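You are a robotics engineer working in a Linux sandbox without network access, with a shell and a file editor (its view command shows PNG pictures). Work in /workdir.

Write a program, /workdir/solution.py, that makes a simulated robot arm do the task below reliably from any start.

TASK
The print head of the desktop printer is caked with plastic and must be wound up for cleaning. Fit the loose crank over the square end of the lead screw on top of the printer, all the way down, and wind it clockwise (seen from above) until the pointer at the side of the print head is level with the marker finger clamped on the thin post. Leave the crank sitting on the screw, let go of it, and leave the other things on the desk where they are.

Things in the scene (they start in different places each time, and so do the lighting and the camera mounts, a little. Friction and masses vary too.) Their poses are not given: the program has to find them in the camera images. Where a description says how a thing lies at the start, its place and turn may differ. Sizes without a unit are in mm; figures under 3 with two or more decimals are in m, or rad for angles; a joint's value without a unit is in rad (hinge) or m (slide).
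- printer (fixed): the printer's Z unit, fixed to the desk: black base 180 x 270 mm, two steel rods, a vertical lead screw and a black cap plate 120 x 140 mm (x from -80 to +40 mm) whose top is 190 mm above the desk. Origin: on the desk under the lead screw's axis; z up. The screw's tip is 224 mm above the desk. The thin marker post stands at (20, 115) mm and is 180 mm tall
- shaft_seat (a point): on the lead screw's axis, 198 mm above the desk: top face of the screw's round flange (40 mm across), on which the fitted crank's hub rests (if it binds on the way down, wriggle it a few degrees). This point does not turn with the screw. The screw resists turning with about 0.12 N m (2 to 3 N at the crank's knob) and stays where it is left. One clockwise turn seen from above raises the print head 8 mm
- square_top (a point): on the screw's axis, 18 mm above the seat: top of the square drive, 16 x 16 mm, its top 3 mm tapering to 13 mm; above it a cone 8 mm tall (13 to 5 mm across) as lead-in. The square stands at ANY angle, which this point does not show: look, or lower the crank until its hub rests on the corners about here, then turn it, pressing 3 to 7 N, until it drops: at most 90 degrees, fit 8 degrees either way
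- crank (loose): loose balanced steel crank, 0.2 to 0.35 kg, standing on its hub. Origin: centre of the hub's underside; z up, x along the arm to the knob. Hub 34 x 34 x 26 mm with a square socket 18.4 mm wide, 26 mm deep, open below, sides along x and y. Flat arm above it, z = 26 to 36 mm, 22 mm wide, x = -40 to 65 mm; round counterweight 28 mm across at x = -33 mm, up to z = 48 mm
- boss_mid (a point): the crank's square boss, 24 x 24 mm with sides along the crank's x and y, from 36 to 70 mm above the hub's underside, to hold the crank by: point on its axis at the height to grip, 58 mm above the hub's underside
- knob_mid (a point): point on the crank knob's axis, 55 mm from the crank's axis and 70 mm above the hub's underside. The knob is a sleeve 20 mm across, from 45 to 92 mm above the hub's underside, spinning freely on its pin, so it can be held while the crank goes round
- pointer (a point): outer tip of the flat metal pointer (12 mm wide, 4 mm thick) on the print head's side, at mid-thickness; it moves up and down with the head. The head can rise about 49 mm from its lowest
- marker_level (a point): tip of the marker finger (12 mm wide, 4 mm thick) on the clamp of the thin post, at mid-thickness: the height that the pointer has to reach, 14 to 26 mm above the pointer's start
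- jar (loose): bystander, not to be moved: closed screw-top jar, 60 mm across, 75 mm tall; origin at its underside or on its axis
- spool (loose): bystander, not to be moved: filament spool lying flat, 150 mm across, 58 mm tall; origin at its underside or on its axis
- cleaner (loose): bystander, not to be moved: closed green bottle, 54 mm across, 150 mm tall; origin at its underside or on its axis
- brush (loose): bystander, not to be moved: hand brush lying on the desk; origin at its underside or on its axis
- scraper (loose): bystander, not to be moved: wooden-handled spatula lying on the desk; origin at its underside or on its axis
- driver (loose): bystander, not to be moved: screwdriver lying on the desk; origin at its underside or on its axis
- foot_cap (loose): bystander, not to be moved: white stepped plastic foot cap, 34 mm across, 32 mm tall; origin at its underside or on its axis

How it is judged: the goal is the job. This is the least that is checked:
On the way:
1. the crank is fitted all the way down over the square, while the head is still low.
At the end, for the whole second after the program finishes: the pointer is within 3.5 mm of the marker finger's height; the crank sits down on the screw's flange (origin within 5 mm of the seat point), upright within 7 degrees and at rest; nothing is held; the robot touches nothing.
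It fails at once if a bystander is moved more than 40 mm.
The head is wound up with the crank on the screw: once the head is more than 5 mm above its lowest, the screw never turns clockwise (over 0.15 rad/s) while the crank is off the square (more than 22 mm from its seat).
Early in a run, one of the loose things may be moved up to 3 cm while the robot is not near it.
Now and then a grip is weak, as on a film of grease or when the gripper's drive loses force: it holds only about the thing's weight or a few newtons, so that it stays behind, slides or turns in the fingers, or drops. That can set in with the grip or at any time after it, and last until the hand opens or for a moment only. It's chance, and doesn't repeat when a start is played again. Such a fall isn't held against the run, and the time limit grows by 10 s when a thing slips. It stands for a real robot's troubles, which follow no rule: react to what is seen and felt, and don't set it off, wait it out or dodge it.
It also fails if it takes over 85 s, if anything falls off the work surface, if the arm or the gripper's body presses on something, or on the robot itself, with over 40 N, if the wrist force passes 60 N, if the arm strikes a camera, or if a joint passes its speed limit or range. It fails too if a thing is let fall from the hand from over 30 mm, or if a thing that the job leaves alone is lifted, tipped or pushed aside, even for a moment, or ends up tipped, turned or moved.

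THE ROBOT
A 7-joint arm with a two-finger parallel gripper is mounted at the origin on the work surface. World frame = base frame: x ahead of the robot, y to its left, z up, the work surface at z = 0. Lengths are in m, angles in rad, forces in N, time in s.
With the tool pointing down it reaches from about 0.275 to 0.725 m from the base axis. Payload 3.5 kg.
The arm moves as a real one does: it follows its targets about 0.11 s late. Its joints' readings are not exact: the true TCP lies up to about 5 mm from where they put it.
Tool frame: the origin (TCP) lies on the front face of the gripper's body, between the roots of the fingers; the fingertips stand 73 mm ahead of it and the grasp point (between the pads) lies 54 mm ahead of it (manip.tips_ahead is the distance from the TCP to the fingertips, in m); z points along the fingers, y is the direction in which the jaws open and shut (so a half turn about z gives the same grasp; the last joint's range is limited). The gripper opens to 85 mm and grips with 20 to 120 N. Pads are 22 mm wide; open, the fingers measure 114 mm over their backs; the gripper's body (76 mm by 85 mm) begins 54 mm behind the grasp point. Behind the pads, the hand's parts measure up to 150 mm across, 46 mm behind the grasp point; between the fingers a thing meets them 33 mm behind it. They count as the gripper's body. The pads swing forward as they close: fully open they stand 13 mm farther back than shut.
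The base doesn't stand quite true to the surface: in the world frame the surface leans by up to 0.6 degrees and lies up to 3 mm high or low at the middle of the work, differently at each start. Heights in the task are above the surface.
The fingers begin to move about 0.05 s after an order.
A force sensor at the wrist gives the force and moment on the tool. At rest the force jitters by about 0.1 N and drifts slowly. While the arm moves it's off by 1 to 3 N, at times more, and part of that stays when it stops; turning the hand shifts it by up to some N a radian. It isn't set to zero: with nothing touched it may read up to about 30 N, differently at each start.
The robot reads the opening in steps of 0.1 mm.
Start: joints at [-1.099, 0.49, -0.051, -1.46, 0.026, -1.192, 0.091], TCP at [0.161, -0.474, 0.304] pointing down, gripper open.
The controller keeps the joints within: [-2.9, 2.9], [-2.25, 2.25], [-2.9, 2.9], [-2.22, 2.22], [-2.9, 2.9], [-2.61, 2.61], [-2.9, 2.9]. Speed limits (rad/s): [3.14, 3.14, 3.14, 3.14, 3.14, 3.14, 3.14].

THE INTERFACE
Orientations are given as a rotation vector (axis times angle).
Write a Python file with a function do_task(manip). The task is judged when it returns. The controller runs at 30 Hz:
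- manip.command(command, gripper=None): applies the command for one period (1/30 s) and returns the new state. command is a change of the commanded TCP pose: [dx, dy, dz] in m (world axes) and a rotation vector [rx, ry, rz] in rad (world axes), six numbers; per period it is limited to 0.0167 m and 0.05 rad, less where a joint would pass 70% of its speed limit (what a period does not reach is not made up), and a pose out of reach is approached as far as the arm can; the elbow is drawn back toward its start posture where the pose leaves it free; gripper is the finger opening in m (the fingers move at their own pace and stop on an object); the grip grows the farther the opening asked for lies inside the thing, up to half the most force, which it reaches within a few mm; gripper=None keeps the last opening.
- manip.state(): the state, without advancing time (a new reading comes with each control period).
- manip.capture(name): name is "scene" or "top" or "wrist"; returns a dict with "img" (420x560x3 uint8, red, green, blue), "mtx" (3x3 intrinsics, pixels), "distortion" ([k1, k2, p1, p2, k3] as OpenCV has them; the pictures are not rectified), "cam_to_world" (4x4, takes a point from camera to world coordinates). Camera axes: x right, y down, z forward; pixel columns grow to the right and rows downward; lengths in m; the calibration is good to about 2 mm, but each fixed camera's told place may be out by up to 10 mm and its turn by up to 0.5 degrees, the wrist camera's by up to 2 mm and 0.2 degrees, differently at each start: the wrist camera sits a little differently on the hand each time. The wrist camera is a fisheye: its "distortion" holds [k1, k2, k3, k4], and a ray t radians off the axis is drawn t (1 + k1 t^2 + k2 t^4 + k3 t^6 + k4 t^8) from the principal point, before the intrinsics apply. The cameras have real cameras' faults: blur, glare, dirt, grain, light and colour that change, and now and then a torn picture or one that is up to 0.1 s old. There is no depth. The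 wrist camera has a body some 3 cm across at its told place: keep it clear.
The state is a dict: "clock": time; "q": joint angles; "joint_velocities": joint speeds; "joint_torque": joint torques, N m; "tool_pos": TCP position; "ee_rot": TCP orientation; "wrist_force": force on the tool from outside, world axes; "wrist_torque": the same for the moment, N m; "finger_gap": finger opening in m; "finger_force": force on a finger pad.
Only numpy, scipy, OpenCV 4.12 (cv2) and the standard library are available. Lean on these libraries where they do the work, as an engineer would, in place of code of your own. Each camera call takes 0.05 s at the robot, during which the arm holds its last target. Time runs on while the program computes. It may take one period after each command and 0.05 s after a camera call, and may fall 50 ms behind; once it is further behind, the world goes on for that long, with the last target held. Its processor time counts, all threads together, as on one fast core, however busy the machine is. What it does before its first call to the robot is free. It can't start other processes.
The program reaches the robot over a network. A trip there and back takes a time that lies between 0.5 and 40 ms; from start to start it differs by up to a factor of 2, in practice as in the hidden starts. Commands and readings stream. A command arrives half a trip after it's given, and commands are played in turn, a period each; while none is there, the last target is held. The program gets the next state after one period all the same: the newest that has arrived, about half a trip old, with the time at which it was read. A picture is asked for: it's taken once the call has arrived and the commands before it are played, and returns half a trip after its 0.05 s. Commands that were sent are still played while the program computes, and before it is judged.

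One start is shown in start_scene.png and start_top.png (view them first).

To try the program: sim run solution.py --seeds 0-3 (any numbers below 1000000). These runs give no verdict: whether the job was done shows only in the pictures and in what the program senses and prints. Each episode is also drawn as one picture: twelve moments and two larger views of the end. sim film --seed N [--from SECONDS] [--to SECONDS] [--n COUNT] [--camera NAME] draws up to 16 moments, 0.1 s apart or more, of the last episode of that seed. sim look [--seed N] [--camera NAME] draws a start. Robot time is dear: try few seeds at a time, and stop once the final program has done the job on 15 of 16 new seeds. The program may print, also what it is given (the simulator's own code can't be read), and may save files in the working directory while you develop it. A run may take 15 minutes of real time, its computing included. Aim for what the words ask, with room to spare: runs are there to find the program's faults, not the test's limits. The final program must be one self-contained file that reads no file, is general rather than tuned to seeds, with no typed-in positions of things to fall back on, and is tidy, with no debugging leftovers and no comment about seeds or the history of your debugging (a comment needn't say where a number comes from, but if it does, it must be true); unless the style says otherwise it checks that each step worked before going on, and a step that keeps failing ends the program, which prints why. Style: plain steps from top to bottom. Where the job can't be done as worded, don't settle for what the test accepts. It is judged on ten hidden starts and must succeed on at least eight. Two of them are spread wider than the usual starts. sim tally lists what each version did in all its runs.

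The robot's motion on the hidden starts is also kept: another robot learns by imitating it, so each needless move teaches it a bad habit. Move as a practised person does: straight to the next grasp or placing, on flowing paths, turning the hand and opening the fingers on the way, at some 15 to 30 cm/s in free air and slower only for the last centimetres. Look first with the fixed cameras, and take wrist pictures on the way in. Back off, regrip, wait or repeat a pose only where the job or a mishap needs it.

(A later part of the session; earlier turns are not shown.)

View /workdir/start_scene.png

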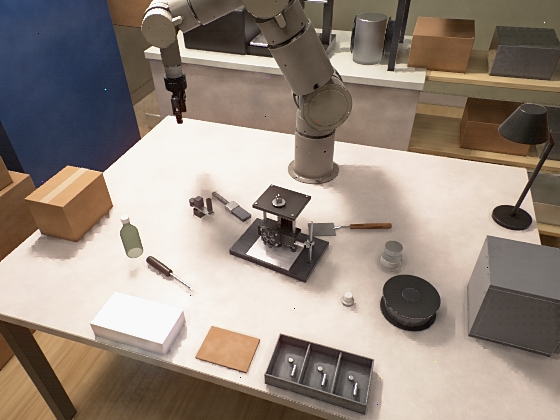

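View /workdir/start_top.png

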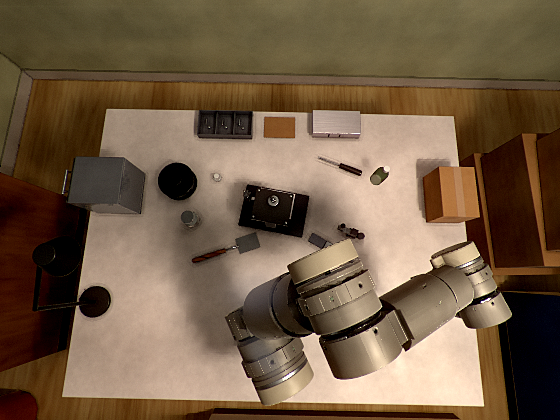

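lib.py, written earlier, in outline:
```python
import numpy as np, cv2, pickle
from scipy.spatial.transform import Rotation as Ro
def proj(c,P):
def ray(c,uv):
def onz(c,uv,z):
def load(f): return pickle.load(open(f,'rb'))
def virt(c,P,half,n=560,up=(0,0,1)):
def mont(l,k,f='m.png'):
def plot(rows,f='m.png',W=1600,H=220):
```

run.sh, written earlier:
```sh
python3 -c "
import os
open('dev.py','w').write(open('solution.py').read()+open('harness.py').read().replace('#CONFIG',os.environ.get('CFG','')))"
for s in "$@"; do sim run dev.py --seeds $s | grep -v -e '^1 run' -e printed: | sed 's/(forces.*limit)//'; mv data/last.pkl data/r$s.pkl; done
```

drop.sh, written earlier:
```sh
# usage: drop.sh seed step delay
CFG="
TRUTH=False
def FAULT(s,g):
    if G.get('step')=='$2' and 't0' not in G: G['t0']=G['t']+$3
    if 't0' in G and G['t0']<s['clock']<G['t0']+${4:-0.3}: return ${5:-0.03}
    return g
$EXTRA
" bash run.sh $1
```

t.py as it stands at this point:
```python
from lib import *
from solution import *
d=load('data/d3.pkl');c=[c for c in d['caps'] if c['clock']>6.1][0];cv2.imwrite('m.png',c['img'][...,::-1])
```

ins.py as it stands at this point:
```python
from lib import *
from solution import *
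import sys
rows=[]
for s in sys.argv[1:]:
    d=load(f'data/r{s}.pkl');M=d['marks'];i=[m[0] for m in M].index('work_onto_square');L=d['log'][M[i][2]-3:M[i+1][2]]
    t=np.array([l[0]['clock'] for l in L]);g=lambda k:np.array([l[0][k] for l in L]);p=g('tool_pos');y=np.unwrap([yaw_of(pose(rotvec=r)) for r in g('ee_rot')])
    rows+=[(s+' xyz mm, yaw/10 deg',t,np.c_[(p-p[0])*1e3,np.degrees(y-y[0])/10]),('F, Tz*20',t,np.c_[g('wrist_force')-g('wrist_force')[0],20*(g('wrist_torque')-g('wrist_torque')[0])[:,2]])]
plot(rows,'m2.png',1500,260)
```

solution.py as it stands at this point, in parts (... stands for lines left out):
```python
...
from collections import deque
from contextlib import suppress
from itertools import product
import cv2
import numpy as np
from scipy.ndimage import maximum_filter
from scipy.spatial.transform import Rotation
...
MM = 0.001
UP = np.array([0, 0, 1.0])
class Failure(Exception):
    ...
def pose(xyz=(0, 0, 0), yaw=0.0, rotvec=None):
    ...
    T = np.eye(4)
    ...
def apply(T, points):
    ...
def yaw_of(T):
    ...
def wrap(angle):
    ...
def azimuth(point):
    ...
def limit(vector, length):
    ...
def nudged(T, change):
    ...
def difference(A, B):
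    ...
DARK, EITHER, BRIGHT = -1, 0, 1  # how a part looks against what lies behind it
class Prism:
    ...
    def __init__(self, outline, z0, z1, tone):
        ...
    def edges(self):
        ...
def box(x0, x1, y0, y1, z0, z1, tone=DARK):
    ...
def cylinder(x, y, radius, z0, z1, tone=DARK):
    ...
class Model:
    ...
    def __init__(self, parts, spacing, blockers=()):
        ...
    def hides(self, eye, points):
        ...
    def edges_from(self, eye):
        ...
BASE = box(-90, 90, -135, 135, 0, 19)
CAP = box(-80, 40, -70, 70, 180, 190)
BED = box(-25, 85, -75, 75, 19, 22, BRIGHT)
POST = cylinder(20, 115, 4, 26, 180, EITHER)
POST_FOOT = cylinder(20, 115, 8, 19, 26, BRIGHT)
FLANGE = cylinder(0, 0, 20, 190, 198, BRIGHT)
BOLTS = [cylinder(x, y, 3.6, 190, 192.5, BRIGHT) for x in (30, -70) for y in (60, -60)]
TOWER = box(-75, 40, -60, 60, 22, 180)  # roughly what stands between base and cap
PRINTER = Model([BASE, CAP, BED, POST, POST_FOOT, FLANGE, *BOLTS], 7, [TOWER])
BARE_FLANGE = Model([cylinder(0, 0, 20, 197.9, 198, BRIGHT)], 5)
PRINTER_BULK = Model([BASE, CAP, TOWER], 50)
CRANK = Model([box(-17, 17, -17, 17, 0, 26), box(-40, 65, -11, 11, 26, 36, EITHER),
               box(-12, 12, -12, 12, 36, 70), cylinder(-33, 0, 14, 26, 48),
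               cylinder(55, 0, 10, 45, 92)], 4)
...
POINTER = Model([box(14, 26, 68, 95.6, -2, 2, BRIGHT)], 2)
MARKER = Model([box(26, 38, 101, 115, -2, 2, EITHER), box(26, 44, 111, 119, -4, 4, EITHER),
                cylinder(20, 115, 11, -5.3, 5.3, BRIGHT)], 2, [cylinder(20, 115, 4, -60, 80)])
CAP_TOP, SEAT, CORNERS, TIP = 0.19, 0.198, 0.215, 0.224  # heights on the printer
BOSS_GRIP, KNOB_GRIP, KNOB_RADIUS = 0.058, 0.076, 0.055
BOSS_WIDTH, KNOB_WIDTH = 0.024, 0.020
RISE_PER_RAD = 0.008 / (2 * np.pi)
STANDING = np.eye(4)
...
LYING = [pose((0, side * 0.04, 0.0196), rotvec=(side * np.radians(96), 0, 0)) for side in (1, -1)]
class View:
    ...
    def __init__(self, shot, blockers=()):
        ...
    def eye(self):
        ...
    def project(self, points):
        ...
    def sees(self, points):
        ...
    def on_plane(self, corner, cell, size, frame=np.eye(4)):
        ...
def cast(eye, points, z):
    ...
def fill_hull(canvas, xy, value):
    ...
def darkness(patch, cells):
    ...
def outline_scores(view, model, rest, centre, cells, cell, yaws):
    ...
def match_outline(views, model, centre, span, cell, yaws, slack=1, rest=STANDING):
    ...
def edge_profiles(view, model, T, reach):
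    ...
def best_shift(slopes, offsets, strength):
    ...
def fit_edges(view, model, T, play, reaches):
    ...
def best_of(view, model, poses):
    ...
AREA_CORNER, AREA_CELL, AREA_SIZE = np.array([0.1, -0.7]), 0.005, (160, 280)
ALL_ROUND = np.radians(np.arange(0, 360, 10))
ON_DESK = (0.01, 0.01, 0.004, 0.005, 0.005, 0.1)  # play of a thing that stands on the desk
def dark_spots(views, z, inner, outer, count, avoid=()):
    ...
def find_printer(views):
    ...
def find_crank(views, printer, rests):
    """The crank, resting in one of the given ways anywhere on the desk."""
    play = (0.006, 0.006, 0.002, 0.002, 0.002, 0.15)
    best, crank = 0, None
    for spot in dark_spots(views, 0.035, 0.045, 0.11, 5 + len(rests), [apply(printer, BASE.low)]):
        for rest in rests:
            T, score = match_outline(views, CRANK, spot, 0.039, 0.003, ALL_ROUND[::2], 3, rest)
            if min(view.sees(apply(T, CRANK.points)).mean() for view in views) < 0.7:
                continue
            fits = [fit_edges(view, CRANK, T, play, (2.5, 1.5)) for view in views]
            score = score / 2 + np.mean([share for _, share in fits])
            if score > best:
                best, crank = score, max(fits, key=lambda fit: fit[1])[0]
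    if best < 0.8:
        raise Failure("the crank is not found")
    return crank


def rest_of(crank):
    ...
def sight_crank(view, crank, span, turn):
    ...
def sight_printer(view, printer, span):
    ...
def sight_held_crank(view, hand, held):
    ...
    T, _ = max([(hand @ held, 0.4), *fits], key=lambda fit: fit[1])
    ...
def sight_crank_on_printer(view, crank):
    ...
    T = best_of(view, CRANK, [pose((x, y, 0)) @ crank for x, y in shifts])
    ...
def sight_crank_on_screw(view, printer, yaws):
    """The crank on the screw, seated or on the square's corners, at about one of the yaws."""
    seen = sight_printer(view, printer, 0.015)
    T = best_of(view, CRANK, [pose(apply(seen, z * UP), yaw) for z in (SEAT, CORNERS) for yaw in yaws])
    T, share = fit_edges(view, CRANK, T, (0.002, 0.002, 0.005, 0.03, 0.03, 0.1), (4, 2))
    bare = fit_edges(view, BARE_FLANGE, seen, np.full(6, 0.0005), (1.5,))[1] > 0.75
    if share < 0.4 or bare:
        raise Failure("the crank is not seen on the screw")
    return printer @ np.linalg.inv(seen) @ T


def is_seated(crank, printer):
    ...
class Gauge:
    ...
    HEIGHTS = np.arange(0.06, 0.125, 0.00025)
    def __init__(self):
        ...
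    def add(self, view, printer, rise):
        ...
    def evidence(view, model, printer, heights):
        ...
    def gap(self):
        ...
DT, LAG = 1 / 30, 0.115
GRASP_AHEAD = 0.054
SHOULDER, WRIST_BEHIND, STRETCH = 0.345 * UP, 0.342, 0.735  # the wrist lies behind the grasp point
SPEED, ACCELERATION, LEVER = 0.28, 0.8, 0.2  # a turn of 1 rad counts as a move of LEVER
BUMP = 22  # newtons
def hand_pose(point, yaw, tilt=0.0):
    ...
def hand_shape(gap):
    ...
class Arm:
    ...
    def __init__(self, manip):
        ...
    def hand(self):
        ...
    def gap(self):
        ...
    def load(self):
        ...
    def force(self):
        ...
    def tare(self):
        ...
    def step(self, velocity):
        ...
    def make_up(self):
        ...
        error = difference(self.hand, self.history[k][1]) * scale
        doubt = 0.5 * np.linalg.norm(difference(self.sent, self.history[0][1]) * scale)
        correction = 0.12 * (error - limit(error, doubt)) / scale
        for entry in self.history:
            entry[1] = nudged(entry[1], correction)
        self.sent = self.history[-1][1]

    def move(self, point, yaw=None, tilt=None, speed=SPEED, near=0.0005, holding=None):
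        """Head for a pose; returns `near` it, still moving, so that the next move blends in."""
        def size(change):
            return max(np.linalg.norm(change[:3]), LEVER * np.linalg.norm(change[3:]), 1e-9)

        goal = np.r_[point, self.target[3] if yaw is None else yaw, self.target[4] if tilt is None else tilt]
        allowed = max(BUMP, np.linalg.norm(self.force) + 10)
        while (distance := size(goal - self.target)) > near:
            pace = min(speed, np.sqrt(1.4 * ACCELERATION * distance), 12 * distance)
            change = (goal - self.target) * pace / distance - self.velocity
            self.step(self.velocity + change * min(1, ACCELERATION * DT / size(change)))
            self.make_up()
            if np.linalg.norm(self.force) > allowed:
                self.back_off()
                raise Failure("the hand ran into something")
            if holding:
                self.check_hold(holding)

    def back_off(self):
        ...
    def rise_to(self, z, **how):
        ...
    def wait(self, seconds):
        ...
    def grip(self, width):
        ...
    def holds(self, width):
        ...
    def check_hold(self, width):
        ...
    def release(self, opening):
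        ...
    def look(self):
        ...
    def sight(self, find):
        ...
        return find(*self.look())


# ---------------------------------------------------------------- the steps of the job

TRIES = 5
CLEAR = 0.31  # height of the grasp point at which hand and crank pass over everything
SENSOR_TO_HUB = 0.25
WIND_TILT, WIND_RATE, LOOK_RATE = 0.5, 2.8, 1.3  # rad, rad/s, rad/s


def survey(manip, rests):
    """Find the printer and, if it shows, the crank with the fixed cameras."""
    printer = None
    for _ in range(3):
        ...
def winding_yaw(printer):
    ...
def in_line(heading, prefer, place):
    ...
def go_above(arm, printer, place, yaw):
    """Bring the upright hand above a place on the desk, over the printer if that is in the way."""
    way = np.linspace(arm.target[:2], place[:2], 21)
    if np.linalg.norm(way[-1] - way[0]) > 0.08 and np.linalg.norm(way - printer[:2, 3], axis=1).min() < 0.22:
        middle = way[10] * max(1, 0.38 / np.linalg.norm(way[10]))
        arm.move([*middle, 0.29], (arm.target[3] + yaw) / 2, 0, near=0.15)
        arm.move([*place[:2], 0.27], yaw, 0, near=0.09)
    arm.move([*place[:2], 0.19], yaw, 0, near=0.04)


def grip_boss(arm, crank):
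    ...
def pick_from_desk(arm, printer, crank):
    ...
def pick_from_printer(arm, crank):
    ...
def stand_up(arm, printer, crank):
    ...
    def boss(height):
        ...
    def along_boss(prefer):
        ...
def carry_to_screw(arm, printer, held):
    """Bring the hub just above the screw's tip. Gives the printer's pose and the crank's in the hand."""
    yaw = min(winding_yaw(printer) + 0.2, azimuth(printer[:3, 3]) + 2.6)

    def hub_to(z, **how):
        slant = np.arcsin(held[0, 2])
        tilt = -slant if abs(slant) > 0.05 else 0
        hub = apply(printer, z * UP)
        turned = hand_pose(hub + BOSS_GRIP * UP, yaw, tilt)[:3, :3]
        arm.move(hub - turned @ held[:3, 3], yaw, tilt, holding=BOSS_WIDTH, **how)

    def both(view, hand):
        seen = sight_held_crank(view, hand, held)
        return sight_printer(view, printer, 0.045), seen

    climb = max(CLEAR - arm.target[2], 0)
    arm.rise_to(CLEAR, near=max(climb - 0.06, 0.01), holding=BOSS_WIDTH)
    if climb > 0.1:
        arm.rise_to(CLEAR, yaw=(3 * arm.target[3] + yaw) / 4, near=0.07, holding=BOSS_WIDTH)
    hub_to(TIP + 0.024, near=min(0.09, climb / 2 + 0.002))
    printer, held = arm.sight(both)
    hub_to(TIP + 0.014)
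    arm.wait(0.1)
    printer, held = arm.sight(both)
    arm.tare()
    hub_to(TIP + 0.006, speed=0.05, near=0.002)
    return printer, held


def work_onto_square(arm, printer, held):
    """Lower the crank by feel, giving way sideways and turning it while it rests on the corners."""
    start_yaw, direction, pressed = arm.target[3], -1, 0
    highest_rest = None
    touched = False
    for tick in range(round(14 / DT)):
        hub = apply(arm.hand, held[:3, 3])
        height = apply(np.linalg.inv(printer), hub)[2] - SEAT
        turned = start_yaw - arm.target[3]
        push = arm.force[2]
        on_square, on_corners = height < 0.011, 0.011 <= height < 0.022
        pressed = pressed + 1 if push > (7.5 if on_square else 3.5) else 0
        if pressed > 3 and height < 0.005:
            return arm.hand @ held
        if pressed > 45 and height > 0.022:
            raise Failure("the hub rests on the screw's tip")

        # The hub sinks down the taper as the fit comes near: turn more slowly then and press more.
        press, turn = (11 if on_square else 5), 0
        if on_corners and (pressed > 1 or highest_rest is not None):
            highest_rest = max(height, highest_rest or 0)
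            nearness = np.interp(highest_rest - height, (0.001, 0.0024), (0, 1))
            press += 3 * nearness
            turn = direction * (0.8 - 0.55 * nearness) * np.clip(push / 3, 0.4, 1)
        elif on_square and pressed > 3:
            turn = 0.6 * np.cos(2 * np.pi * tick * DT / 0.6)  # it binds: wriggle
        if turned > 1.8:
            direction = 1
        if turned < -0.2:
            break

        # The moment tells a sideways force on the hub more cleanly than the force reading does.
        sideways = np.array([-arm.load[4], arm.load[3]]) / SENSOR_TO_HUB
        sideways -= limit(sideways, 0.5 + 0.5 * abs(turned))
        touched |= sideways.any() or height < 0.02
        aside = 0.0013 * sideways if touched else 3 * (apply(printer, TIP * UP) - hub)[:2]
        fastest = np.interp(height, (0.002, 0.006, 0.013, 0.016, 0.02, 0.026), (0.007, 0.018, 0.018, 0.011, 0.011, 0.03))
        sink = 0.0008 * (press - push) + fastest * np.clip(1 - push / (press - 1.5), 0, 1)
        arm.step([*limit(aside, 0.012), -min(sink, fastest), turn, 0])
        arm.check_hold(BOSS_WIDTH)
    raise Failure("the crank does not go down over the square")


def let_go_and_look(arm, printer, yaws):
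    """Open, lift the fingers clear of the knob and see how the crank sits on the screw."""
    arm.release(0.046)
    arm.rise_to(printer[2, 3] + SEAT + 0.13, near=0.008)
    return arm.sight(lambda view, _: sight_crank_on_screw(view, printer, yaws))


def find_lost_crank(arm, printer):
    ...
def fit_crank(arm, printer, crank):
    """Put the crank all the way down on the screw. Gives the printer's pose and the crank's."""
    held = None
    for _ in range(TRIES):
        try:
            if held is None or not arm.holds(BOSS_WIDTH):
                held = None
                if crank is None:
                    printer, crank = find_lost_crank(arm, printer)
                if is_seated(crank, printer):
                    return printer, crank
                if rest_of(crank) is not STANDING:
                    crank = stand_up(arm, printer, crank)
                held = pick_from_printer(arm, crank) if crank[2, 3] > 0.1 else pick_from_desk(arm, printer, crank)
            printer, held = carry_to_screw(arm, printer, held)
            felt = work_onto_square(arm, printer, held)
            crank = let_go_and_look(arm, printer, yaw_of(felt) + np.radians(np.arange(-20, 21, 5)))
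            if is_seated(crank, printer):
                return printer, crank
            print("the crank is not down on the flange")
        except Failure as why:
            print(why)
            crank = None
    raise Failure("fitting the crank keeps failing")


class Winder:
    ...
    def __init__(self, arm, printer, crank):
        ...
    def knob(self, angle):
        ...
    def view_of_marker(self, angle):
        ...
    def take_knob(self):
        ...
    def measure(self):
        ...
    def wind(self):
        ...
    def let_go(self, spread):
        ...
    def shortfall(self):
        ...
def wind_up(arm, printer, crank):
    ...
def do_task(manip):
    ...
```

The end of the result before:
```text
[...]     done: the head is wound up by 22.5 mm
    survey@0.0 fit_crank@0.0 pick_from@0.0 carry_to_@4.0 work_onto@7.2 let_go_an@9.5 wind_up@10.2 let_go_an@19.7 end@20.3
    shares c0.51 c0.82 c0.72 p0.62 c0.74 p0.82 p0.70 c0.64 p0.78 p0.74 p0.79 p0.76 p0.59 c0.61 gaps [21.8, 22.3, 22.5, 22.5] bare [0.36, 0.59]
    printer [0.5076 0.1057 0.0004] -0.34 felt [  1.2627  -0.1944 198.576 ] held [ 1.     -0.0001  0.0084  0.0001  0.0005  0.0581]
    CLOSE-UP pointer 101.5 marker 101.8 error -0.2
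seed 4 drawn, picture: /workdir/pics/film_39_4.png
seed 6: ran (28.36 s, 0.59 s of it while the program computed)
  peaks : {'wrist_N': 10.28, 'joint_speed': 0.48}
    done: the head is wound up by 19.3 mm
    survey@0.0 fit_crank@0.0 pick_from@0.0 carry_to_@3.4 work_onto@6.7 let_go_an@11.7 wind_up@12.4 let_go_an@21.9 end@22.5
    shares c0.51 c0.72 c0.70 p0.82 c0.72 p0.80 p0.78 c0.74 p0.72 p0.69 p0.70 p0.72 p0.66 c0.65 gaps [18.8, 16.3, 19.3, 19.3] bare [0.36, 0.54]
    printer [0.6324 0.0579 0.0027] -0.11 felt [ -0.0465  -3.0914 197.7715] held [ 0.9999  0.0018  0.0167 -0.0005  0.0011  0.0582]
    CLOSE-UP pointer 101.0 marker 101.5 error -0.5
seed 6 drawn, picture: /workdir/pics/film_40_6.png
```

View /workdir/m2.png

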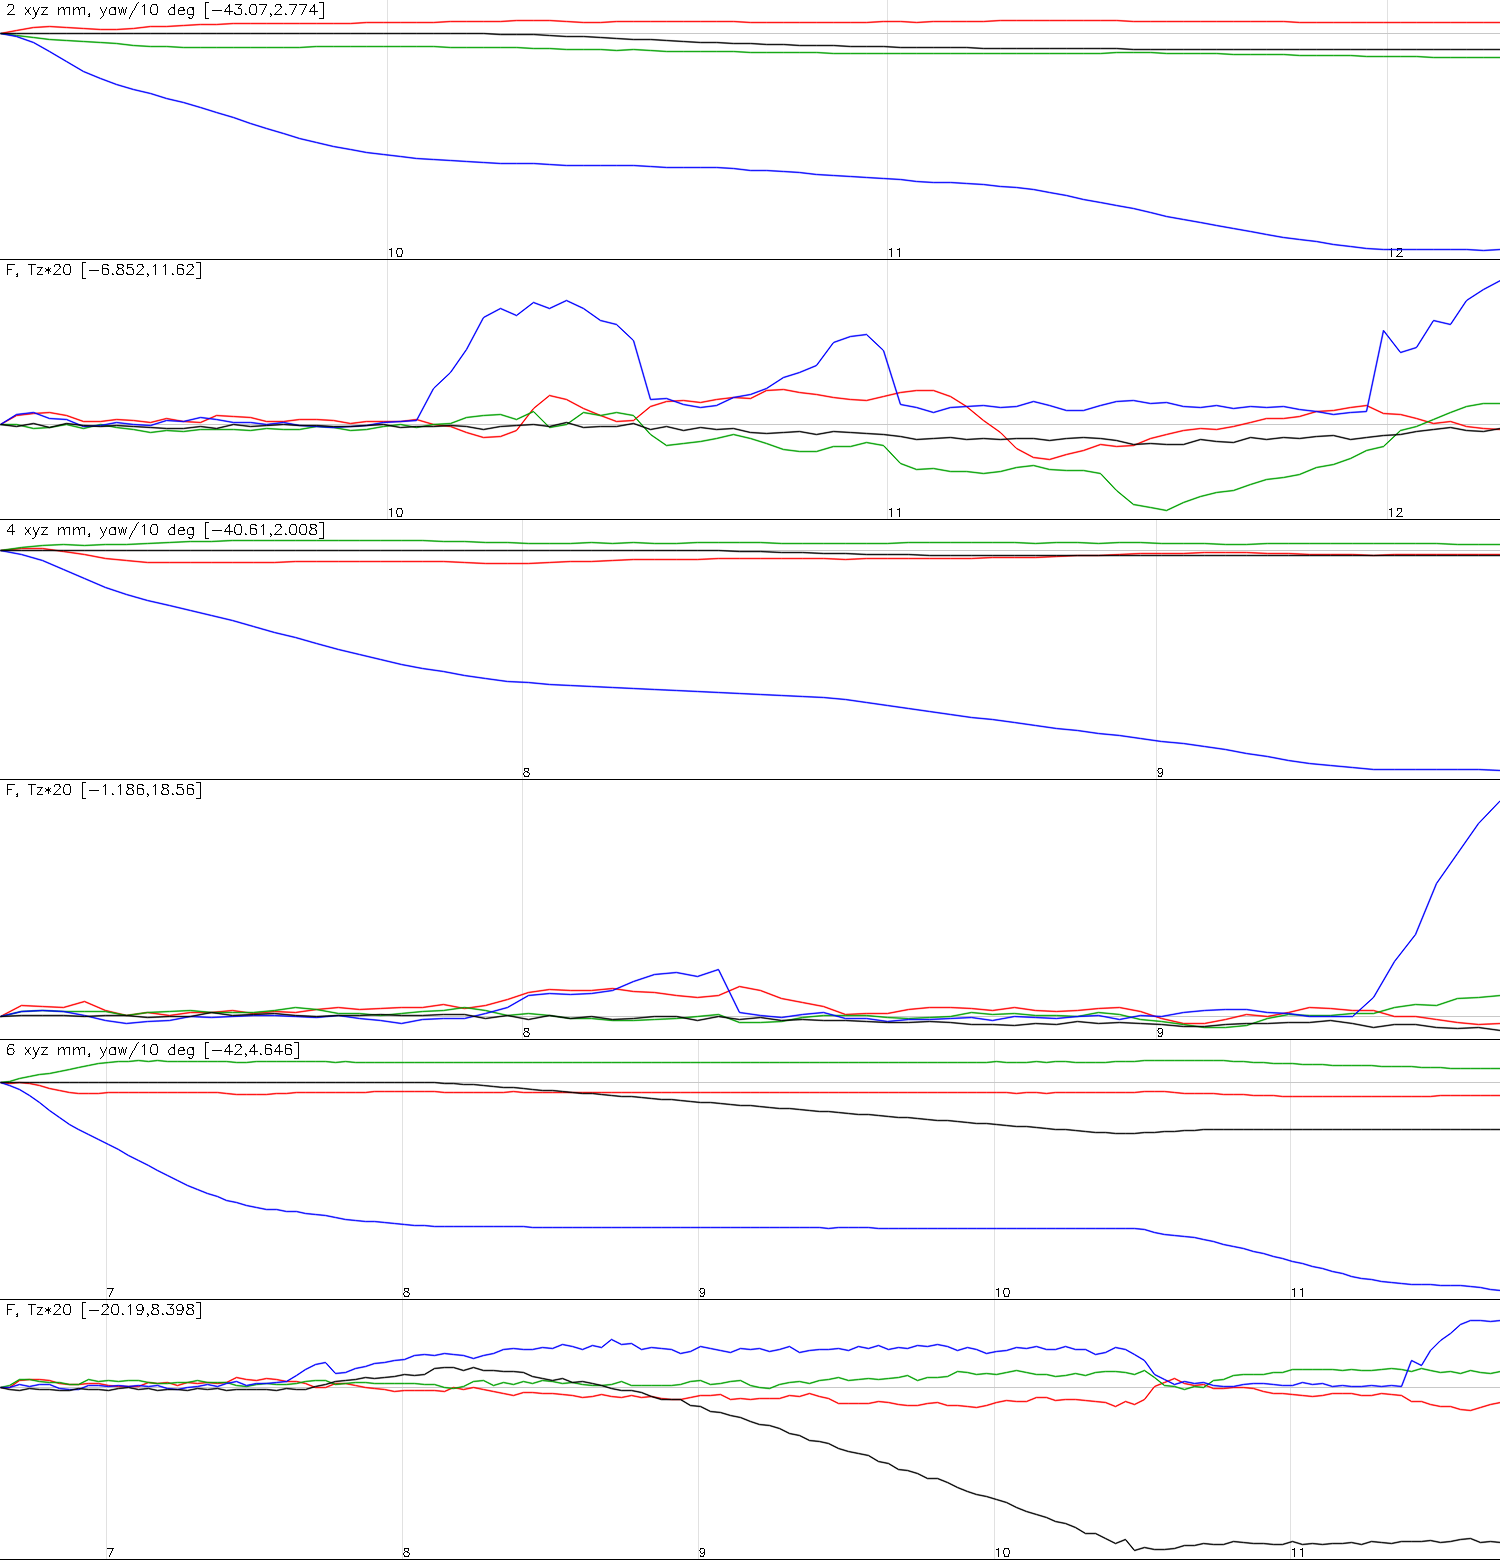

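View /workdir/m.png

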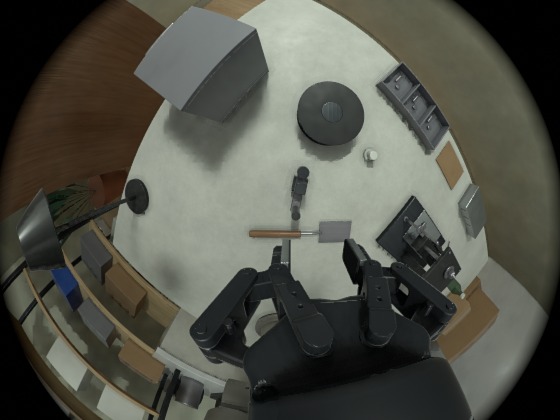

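```bash
cd /workdir; cat > t.py <<'E'
from lib import *
from solution import *
import inspect
d=load('data/d3.pkl');c=[c for c in d['caps'] if c['clock']>6.1][0]
mount=np.array([[-0.0004,-0.9506,-0.3105,0.0798],[1,-0.0006,0.0007,-0.0224],[-0.0008,-0.3105,0.9506,-0.1233],[0,0,0,1]])
v=View(c,[(hand_shape(.046),c['cam_to_world']@np.linalg.inv(mount))]);P=pose((.598,-.078,0),.06)
print(np.array(dark_spots([v],.035,.045,.11,14,[apply(P,BASE.low)])),d['fits'][1][2][:3,3])
exec(inspect.getsource(find_crank).replace("            if score > best","            print(T[:3,3],score)\n            if score > best").replace('< 0.8','< 0'));find_crank([v],P,[STANDING,*LYING])
rows=[]
for s in (2,4,6,0):
    d=load(f'data/r{s}.pkl');L=d['log'][:[m[2] for m in d['marks'] if m[0]=='let_go_and_look'][0]];t=np.array([l[0]['clock'] for l in L]);g=lambda k:np.array([l[0][k] for l in L])
    F=g('wrist_force');T=g('wrist_torque')
    rows+=[(f'{s} Fx Fy(r,g) -Ty/.25,Tx/.25 (b,k) q7(y)',t,np.c_[(F-F[0])[:,:2],(T-T[0])[:,1::-1]*(-4,4),g('q')[:,6]])]
plot(rows,'m2.png',1500,330)
E
python3 t.py
```

View /workdir/m2.png

```text
[[ 0.47   0.335  0.   ]
 [ 0.16   0.695  0.   ]
 [ 0.645  0.065  0.   ]
 [ 0.665 -0.24   0.   ]
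 [ 0.69   0.355  0.   ]
 [ 0.57   0.39   0.   ]
 [ 0.575  0.06   0.   ]
 [ 0.63   0.445  0.   ]
 [ 0.585  0.335  0.   ]
 [ 0.12   0.67   0.   ]
 [ 0.645  0.335  0.   ]
 [ 0.43   0.31   0.   ]
 [ 0.68  -0.355  0.   ]
 [ 0.425  0.2    0.   ]] [ 0.4494  0.3313 -0.0005]
[0.452 0.323 0.   ] 0.7870352477443461
[0.4444 0.318  0.0196] 0.436591296140843
[0.4414 0.315  0.0196] 0.4280113688442442
[0.145 0.71  0.   ] 0.4517648578201752
[0.1634 0.7379 0.0196] 0.5148142898032646
[0.121  0.771  0.0196] 0.48645866781602176
[0.624 0.05  0.   ] 0.5823247824433588
[0.6134 0.021  0.0196] 0.4747785004072411
[0.6646 0.021  0.0196] 0.45789633847180766
[ 0.6226 -0.2721  0.0196] 0.564493376923644
[0.654 0.334 0.   ] 0.33244563043117525
[0.7276 0.414  0.0196] 0.283203722579489
[0.7157 0.3454 0.0196] 0.3181583992983579
[0.597 0.429 0.   ] 0.47415086152602215
[0.5897 0.3234 0.0196] 0.25965508019801264
[0.5747 0.4006 0.0196] 0.23346466611522113
[0.5913 0.0646 0.0196] 0.4413230796900306
[0.5973 0.0014 0.0196] 0.503076706506029
[0.597 0.43  0.   ] 0.4909353426524571
[0.5924 0.447  0.0196] 0.25483734126274404
[0.6376 0.456  0.0196] 0.24220551002138066
```

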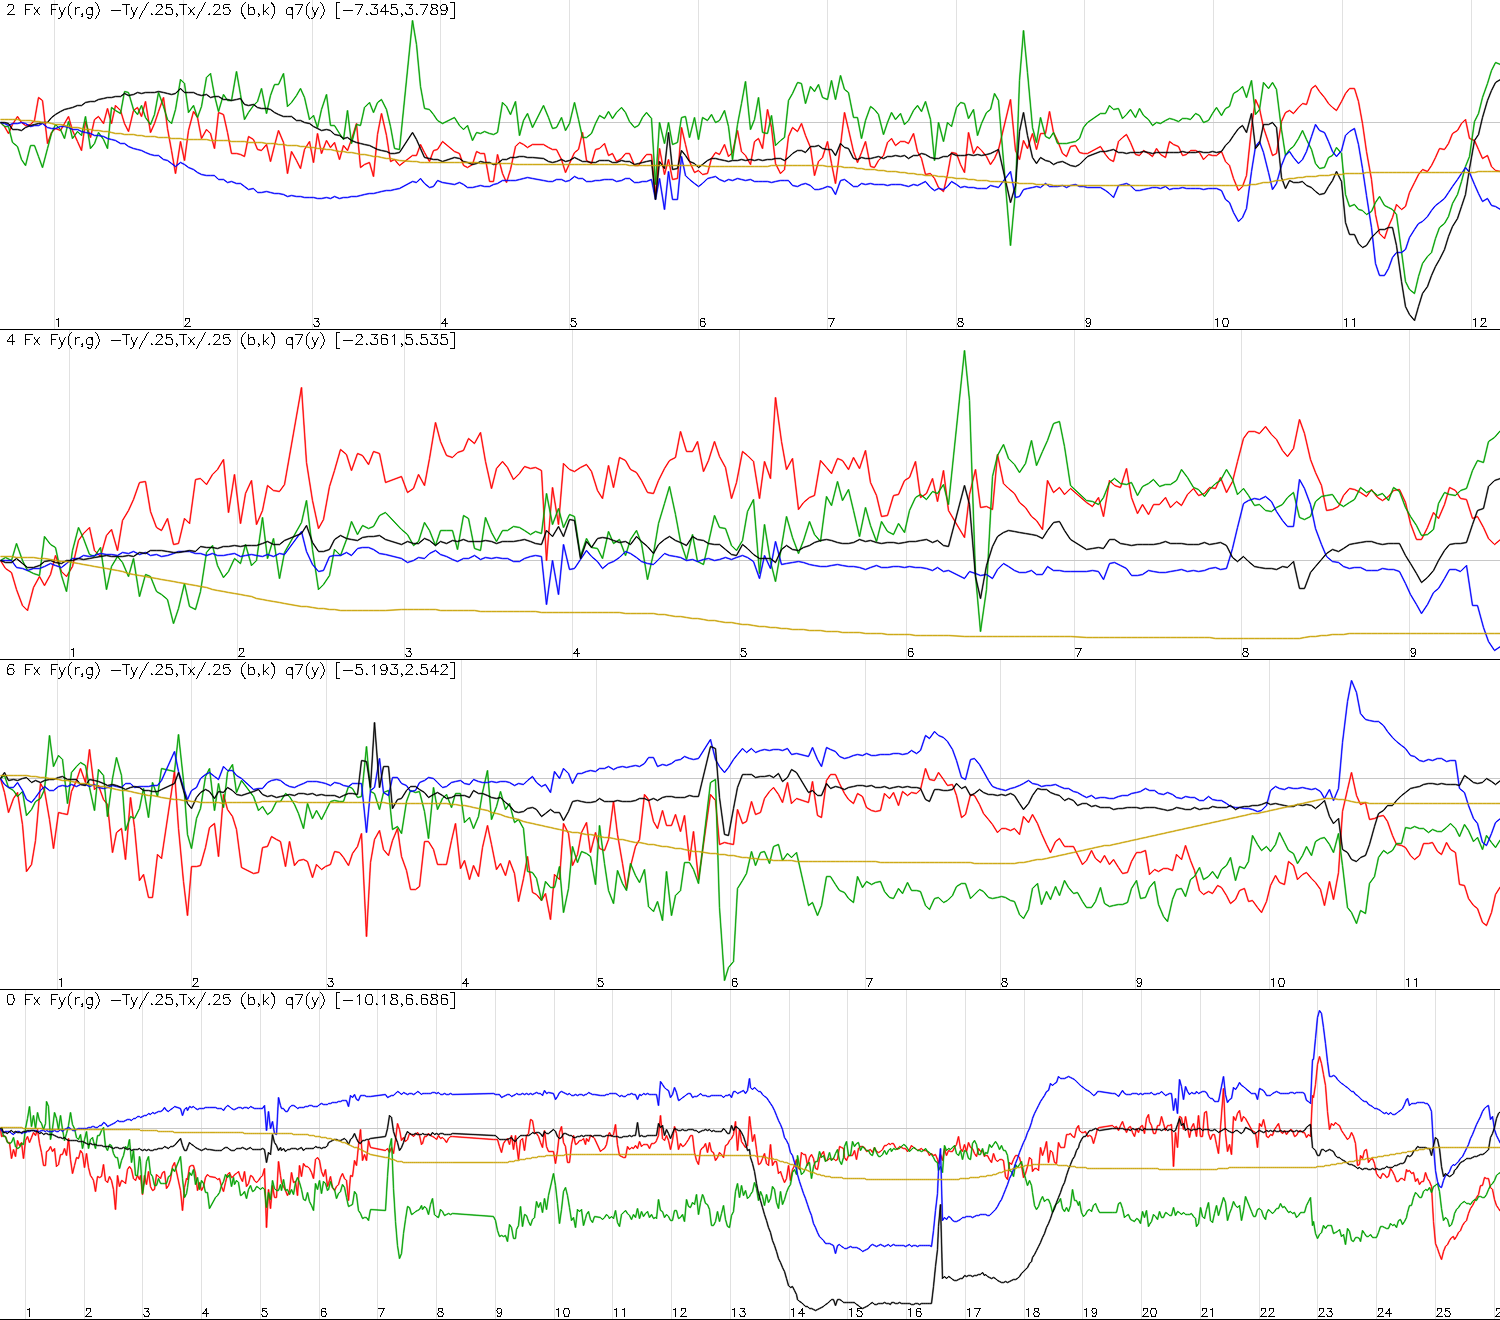

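```bash
cd /workdir; cat > e5.py <<'E'
exec(open('ed.py').read())
sub("ALL_ROUND[::2], 3, rest)","ALL_ROUND[::2], 2 * len(views) - 1, rest)")
sub("play, (2.5, 1.5)) for view","play, (3, 1.5)) for view")
sub("if best < 0.8:","if best < 0.6 + 0.1 * len(views):")
sub("near=0.0005, holding=None):","near=0.0005, ease=SPEED, holding=None):")
sub('''returns `near` it, still moving, so that the next move blends in."""''','''returns `near` it, still moving at up to `ease`, so that the next move blends in."""''')
sub('''            pace = min(speed, np.sqrt(1.4 * ACCELERATION * distance), 12 * distance)
''','''            braking = 1.4 * ACCELERATION * distance
            pace = min(speed, np.sqrt(min(braking, ease ** 2 + braking * (1 - near / distance))), 12 * distance)
''')
sub("arm.move([*place[:2], 0.19], yaw, 0, near=0.04)","arm.move([*place[:2], 0.19], yaw, 0, near=0.04, ease=LOOK_SPEED)")
sub("near=min(0.09, climb / 2 + 0.002))","near=min(0.08, climb / 2 + 0.002), ease=LOOK_SPEED)")
sub("SENSOR_TO_HUB = 0.25\n","LOOK_SPEED = 0.12\nSENSOR_TO_HUB = 0.25\n")
sub("if turned > 1.8:","if turned > 1.5:")
sub("if share < 0.4 or bare:","if share < 0.3 or bare:")
save()
E
python3 e5.py; bash drop.sh 2 wind_up 3.0 1.0 .03 | cut -c1-230; bash run.sh 8 10 12 13 14 15 | cut -c1-230
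```

```text
seed 2: ran (23.34 s, 0.42 s of it while the program computed)
  peaks : {'wrist_N': 31.13, 'joint_speed': 0.47}
    the wrist camera does not see the crank where expected; looking again
    done: the head is wound up by 17.0 mm
    survey@0.0 fit_crank@0.0 pick_from@0.0 carry_to_@5.9 work_onto@9.5 let_go_an@12.5 wind_up@13.1 let_go_an@21.3 end@21.9
    shares c0.36 c0.67 c0.66 c0.59 p0.64 c0.62 p0.78 p0.74 c0.60 p0.65 p0.64 p0.64 p0.65 p0.67 c0.52 gaps [17.8, 17.0, 17.0, 17.0] bare [0.33, 0.38]
    printer [ 0.5441 -0.0939 -0.0018] -0.34 felt [  0.5103  -3.0807 197.033 ] held [-1.     -0.002   0.0034 -0.0017  0.0009  0.0586]
seed 2 drawn, picture: /workdir/pics/film_41_2.png
seed 8: ran (45.91 s, 2.52 s of it while the program computed)
  peaks : {'wrist_N': 17.13, 'joint_speed': 0.43}
    the crank slipped out of the fingers
    the crank slipped out of the fingers
    done: the head is wound up by 20.3 mm
    survey@0.0 fit_crank@0.0 pick_from@0.0 carry_to_@4.4 find_lost@4.8 pick_from@9.7 carry_to_@13.8 find_lost@14.2 pick_from@19.0 carry_to_@23.2 work_onto@25.9 let_go_an@29.3 wind_up@30.0 let_go_an@39.5 end@40.0
    shares c0.57 c0.83 c0.36 c0.69 c0.67 c0.87 c0.38 c0.63 c0.65 c0.87 c0.75 p0.69 c0.78 p0.85 p0.77 c0.64 p0.74 p0.76 p0.76 p0.73 p0.72 c0.54 gaps [20.8, 20.3, 20.3, 20.3] bare [0.31, 0.59]
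    printer [ 0.5597  0.0413 -0.0005] -0.16 felt [  0.1635  -0.1023 199.3675] held [-0.9998  0.0001  0.0178  0.0008  0.0001  0.0566]
    CLOSE-UP pointer 99.5 marker 99.0 error +0.5
seed 8 drawn, picture: /workdir/pics/film_42_8.png
seed 10: ran (28.0 s, 0.48 s of it while the program computed)
  peaks : {'wrist_N': 11.27, 'joint_speed': 0.43}
    done: the head is wound up by 20.0 mm
    survey@0.0 fit_crank@0.0 pick_from@0.0 carry_to_@5.3 work_onto@8.4 let_go_an@11.9 wind_up@12.5 let_go_an@21.7 end@22.2
    shares c0.71 c0.85 c0.82 p0.80 c0.71 p0.88 p0.82 c0.68 p0.74 p0.73 p0.74 p0.71 p0.72 c0.58 gaps [22.5, 19.5, 20.0, 20.0] bare [0.39, 0.53]
    printer [ 0.6317 -0.1064 -0.0009] -0.29 felt [ -0.4171  -1.5806 197.5219] held [-1.     -0.0005  0.0095  0.0003 -0.0005  0.0658]
    CLOSE-UP pointer 99.0 marker 101.5 error -2.5
seed 10 drawn, picture: /workdir/pics/film_43_10.png
seed 12: ran (27.29 s, 0.55 s of it while the program computed)
  peaks : {'wrist_N': 14.51, 'joint_speed': 0.59}
    done: the head is wound up by 21.3 mm
    survey@0.0 fit_crank@0.0 pick_from@0.0 carry_to_@5.5 work_onto@8.7 let_go_an@10.9 wind_up@11.5 let_go_an@20.9 end@21.4
    shares c0.69 c0.74 c0.84 p0.76 c0.75 p0.83 p0.72 c0.74 p0.78 p0.71 p0.71 p0.72 p0.66 c0.54 gaps [22.0, 21.5, 21.3, 21.3] bare [0.42, 0.41]
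    printer [ 0.5102 -0.0087  0.002 ] -0.27 felt [ -0.1523  -0.2293 198.2618] held [1.     0.0038 0.007  0.     0.0006 0.0608]
    CLOSE-UP pointer 101.0 marker 101.3 error -0.2
seed 12 drawn, picture: /workdir/pics/film_44_12.png
seed 13: ran (28.3 s, 0.55 s of it while the program computed)
  peaks : {'wrist_N': 12.47, 'joint_speed': 0.5}
    done: the head is wound up by 21.0 mm
    survey@0.0 fit_crank@0.0 pick_from@0.0 carry_to_@6.1 work_onto@9.1 let_go_an@11.9 wind_up@12.6 let_go_an@21.9 end@22.5
    shares c0.76 c0.71 c0.60 p0.84 c0.67 p0.89 p0.82 c0.74 p0.80 p0.78 p0.77 p0.79 p0.72 c0.61 gaps [19.5, 19.8, 20.3, 21.0] bare [0.28, 0.27]
    printer [0.5568 0.0562 0.0007] -0.2 felt [  2.4055  -1.5309 195.1845] held [ 0.9999  0.0108  0.0099 -0.001   0.0017  0.0606]
    CLOSE-UP pointer 101.3 marker 100.5 error +0.8
seed 13 drawn, picture: /workdir/pics/film_45_13.png
seed 14: ran (28.76 s, 0.47 s of it while the program computed)
  peaks : {'wrist_N': 12.62, 'joint_speed': 0.46}
    done: the head is wound up by 22.8 mm
    survey@0.0 fit_crank@0.0 pick_from@0.0 carry_to_@5.9 work_onto@8.8 let_go_an@11.8 wind_up@12.4 let_go_an@22.4 end@23.0
    shares c0.77 c0.84 c0.65 p0.83 c0.64 p0.78 p0.82 c0.77 p0.69 p0.68 p0.72 p0.69 p0.65 c0.64 gaps [22.5, 22.8, 23.0, 22.8] bare [0.32, 0.19]
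    printer [0.6288 0.1079 0.0004] 0.28 felt [  0.0643  -0.1912 200.8278] held [-1.      0.0017 -0.007   0.0018  0.0012  0.0592]
    CLOSE-UP pointer 101.5 marker 102.8 error -1.3
seed 14 drawn, picture: /workdir/pics/film_46_14.png
seed 15: ran (29.36 s, 0.53 s of it while the program computed)
  peaks : {'wrist_N': 14.23, 'joint_speed': 0.45}
    done: the head is wound up by 22.3 mm
    survey@0.0 fit_crank@0.0 pick_from@0.0 carry_to_@5.7 work_onto@8.8 let_go_an@12.5 wind_up@13.2 let_go_an@22.9 end@23.5
    shares c0.72 c0.62 c0.57 p0.81 c0.56 p0.82 p0.75 c0.46 p0.67 p0.60 p0.68 p0.65 p0.67 c0.36 gaps [21.8, 21.8, 22.0, 22.3] bare [0.31, 0.42]
    printer [ 0.5259 -0.0173 -0.0016] -0.37 felt [ -0.2305  -1.0283 195.7816] held [-0.9999 -0.0043 -0.0133  0.0022 -0.0008  0.0616]
    CLOSE-UP pointer 100.8 marker 102.3 error -1.5
seed 15 drawn, picture: /workdir/pics/film_47_15.png
```

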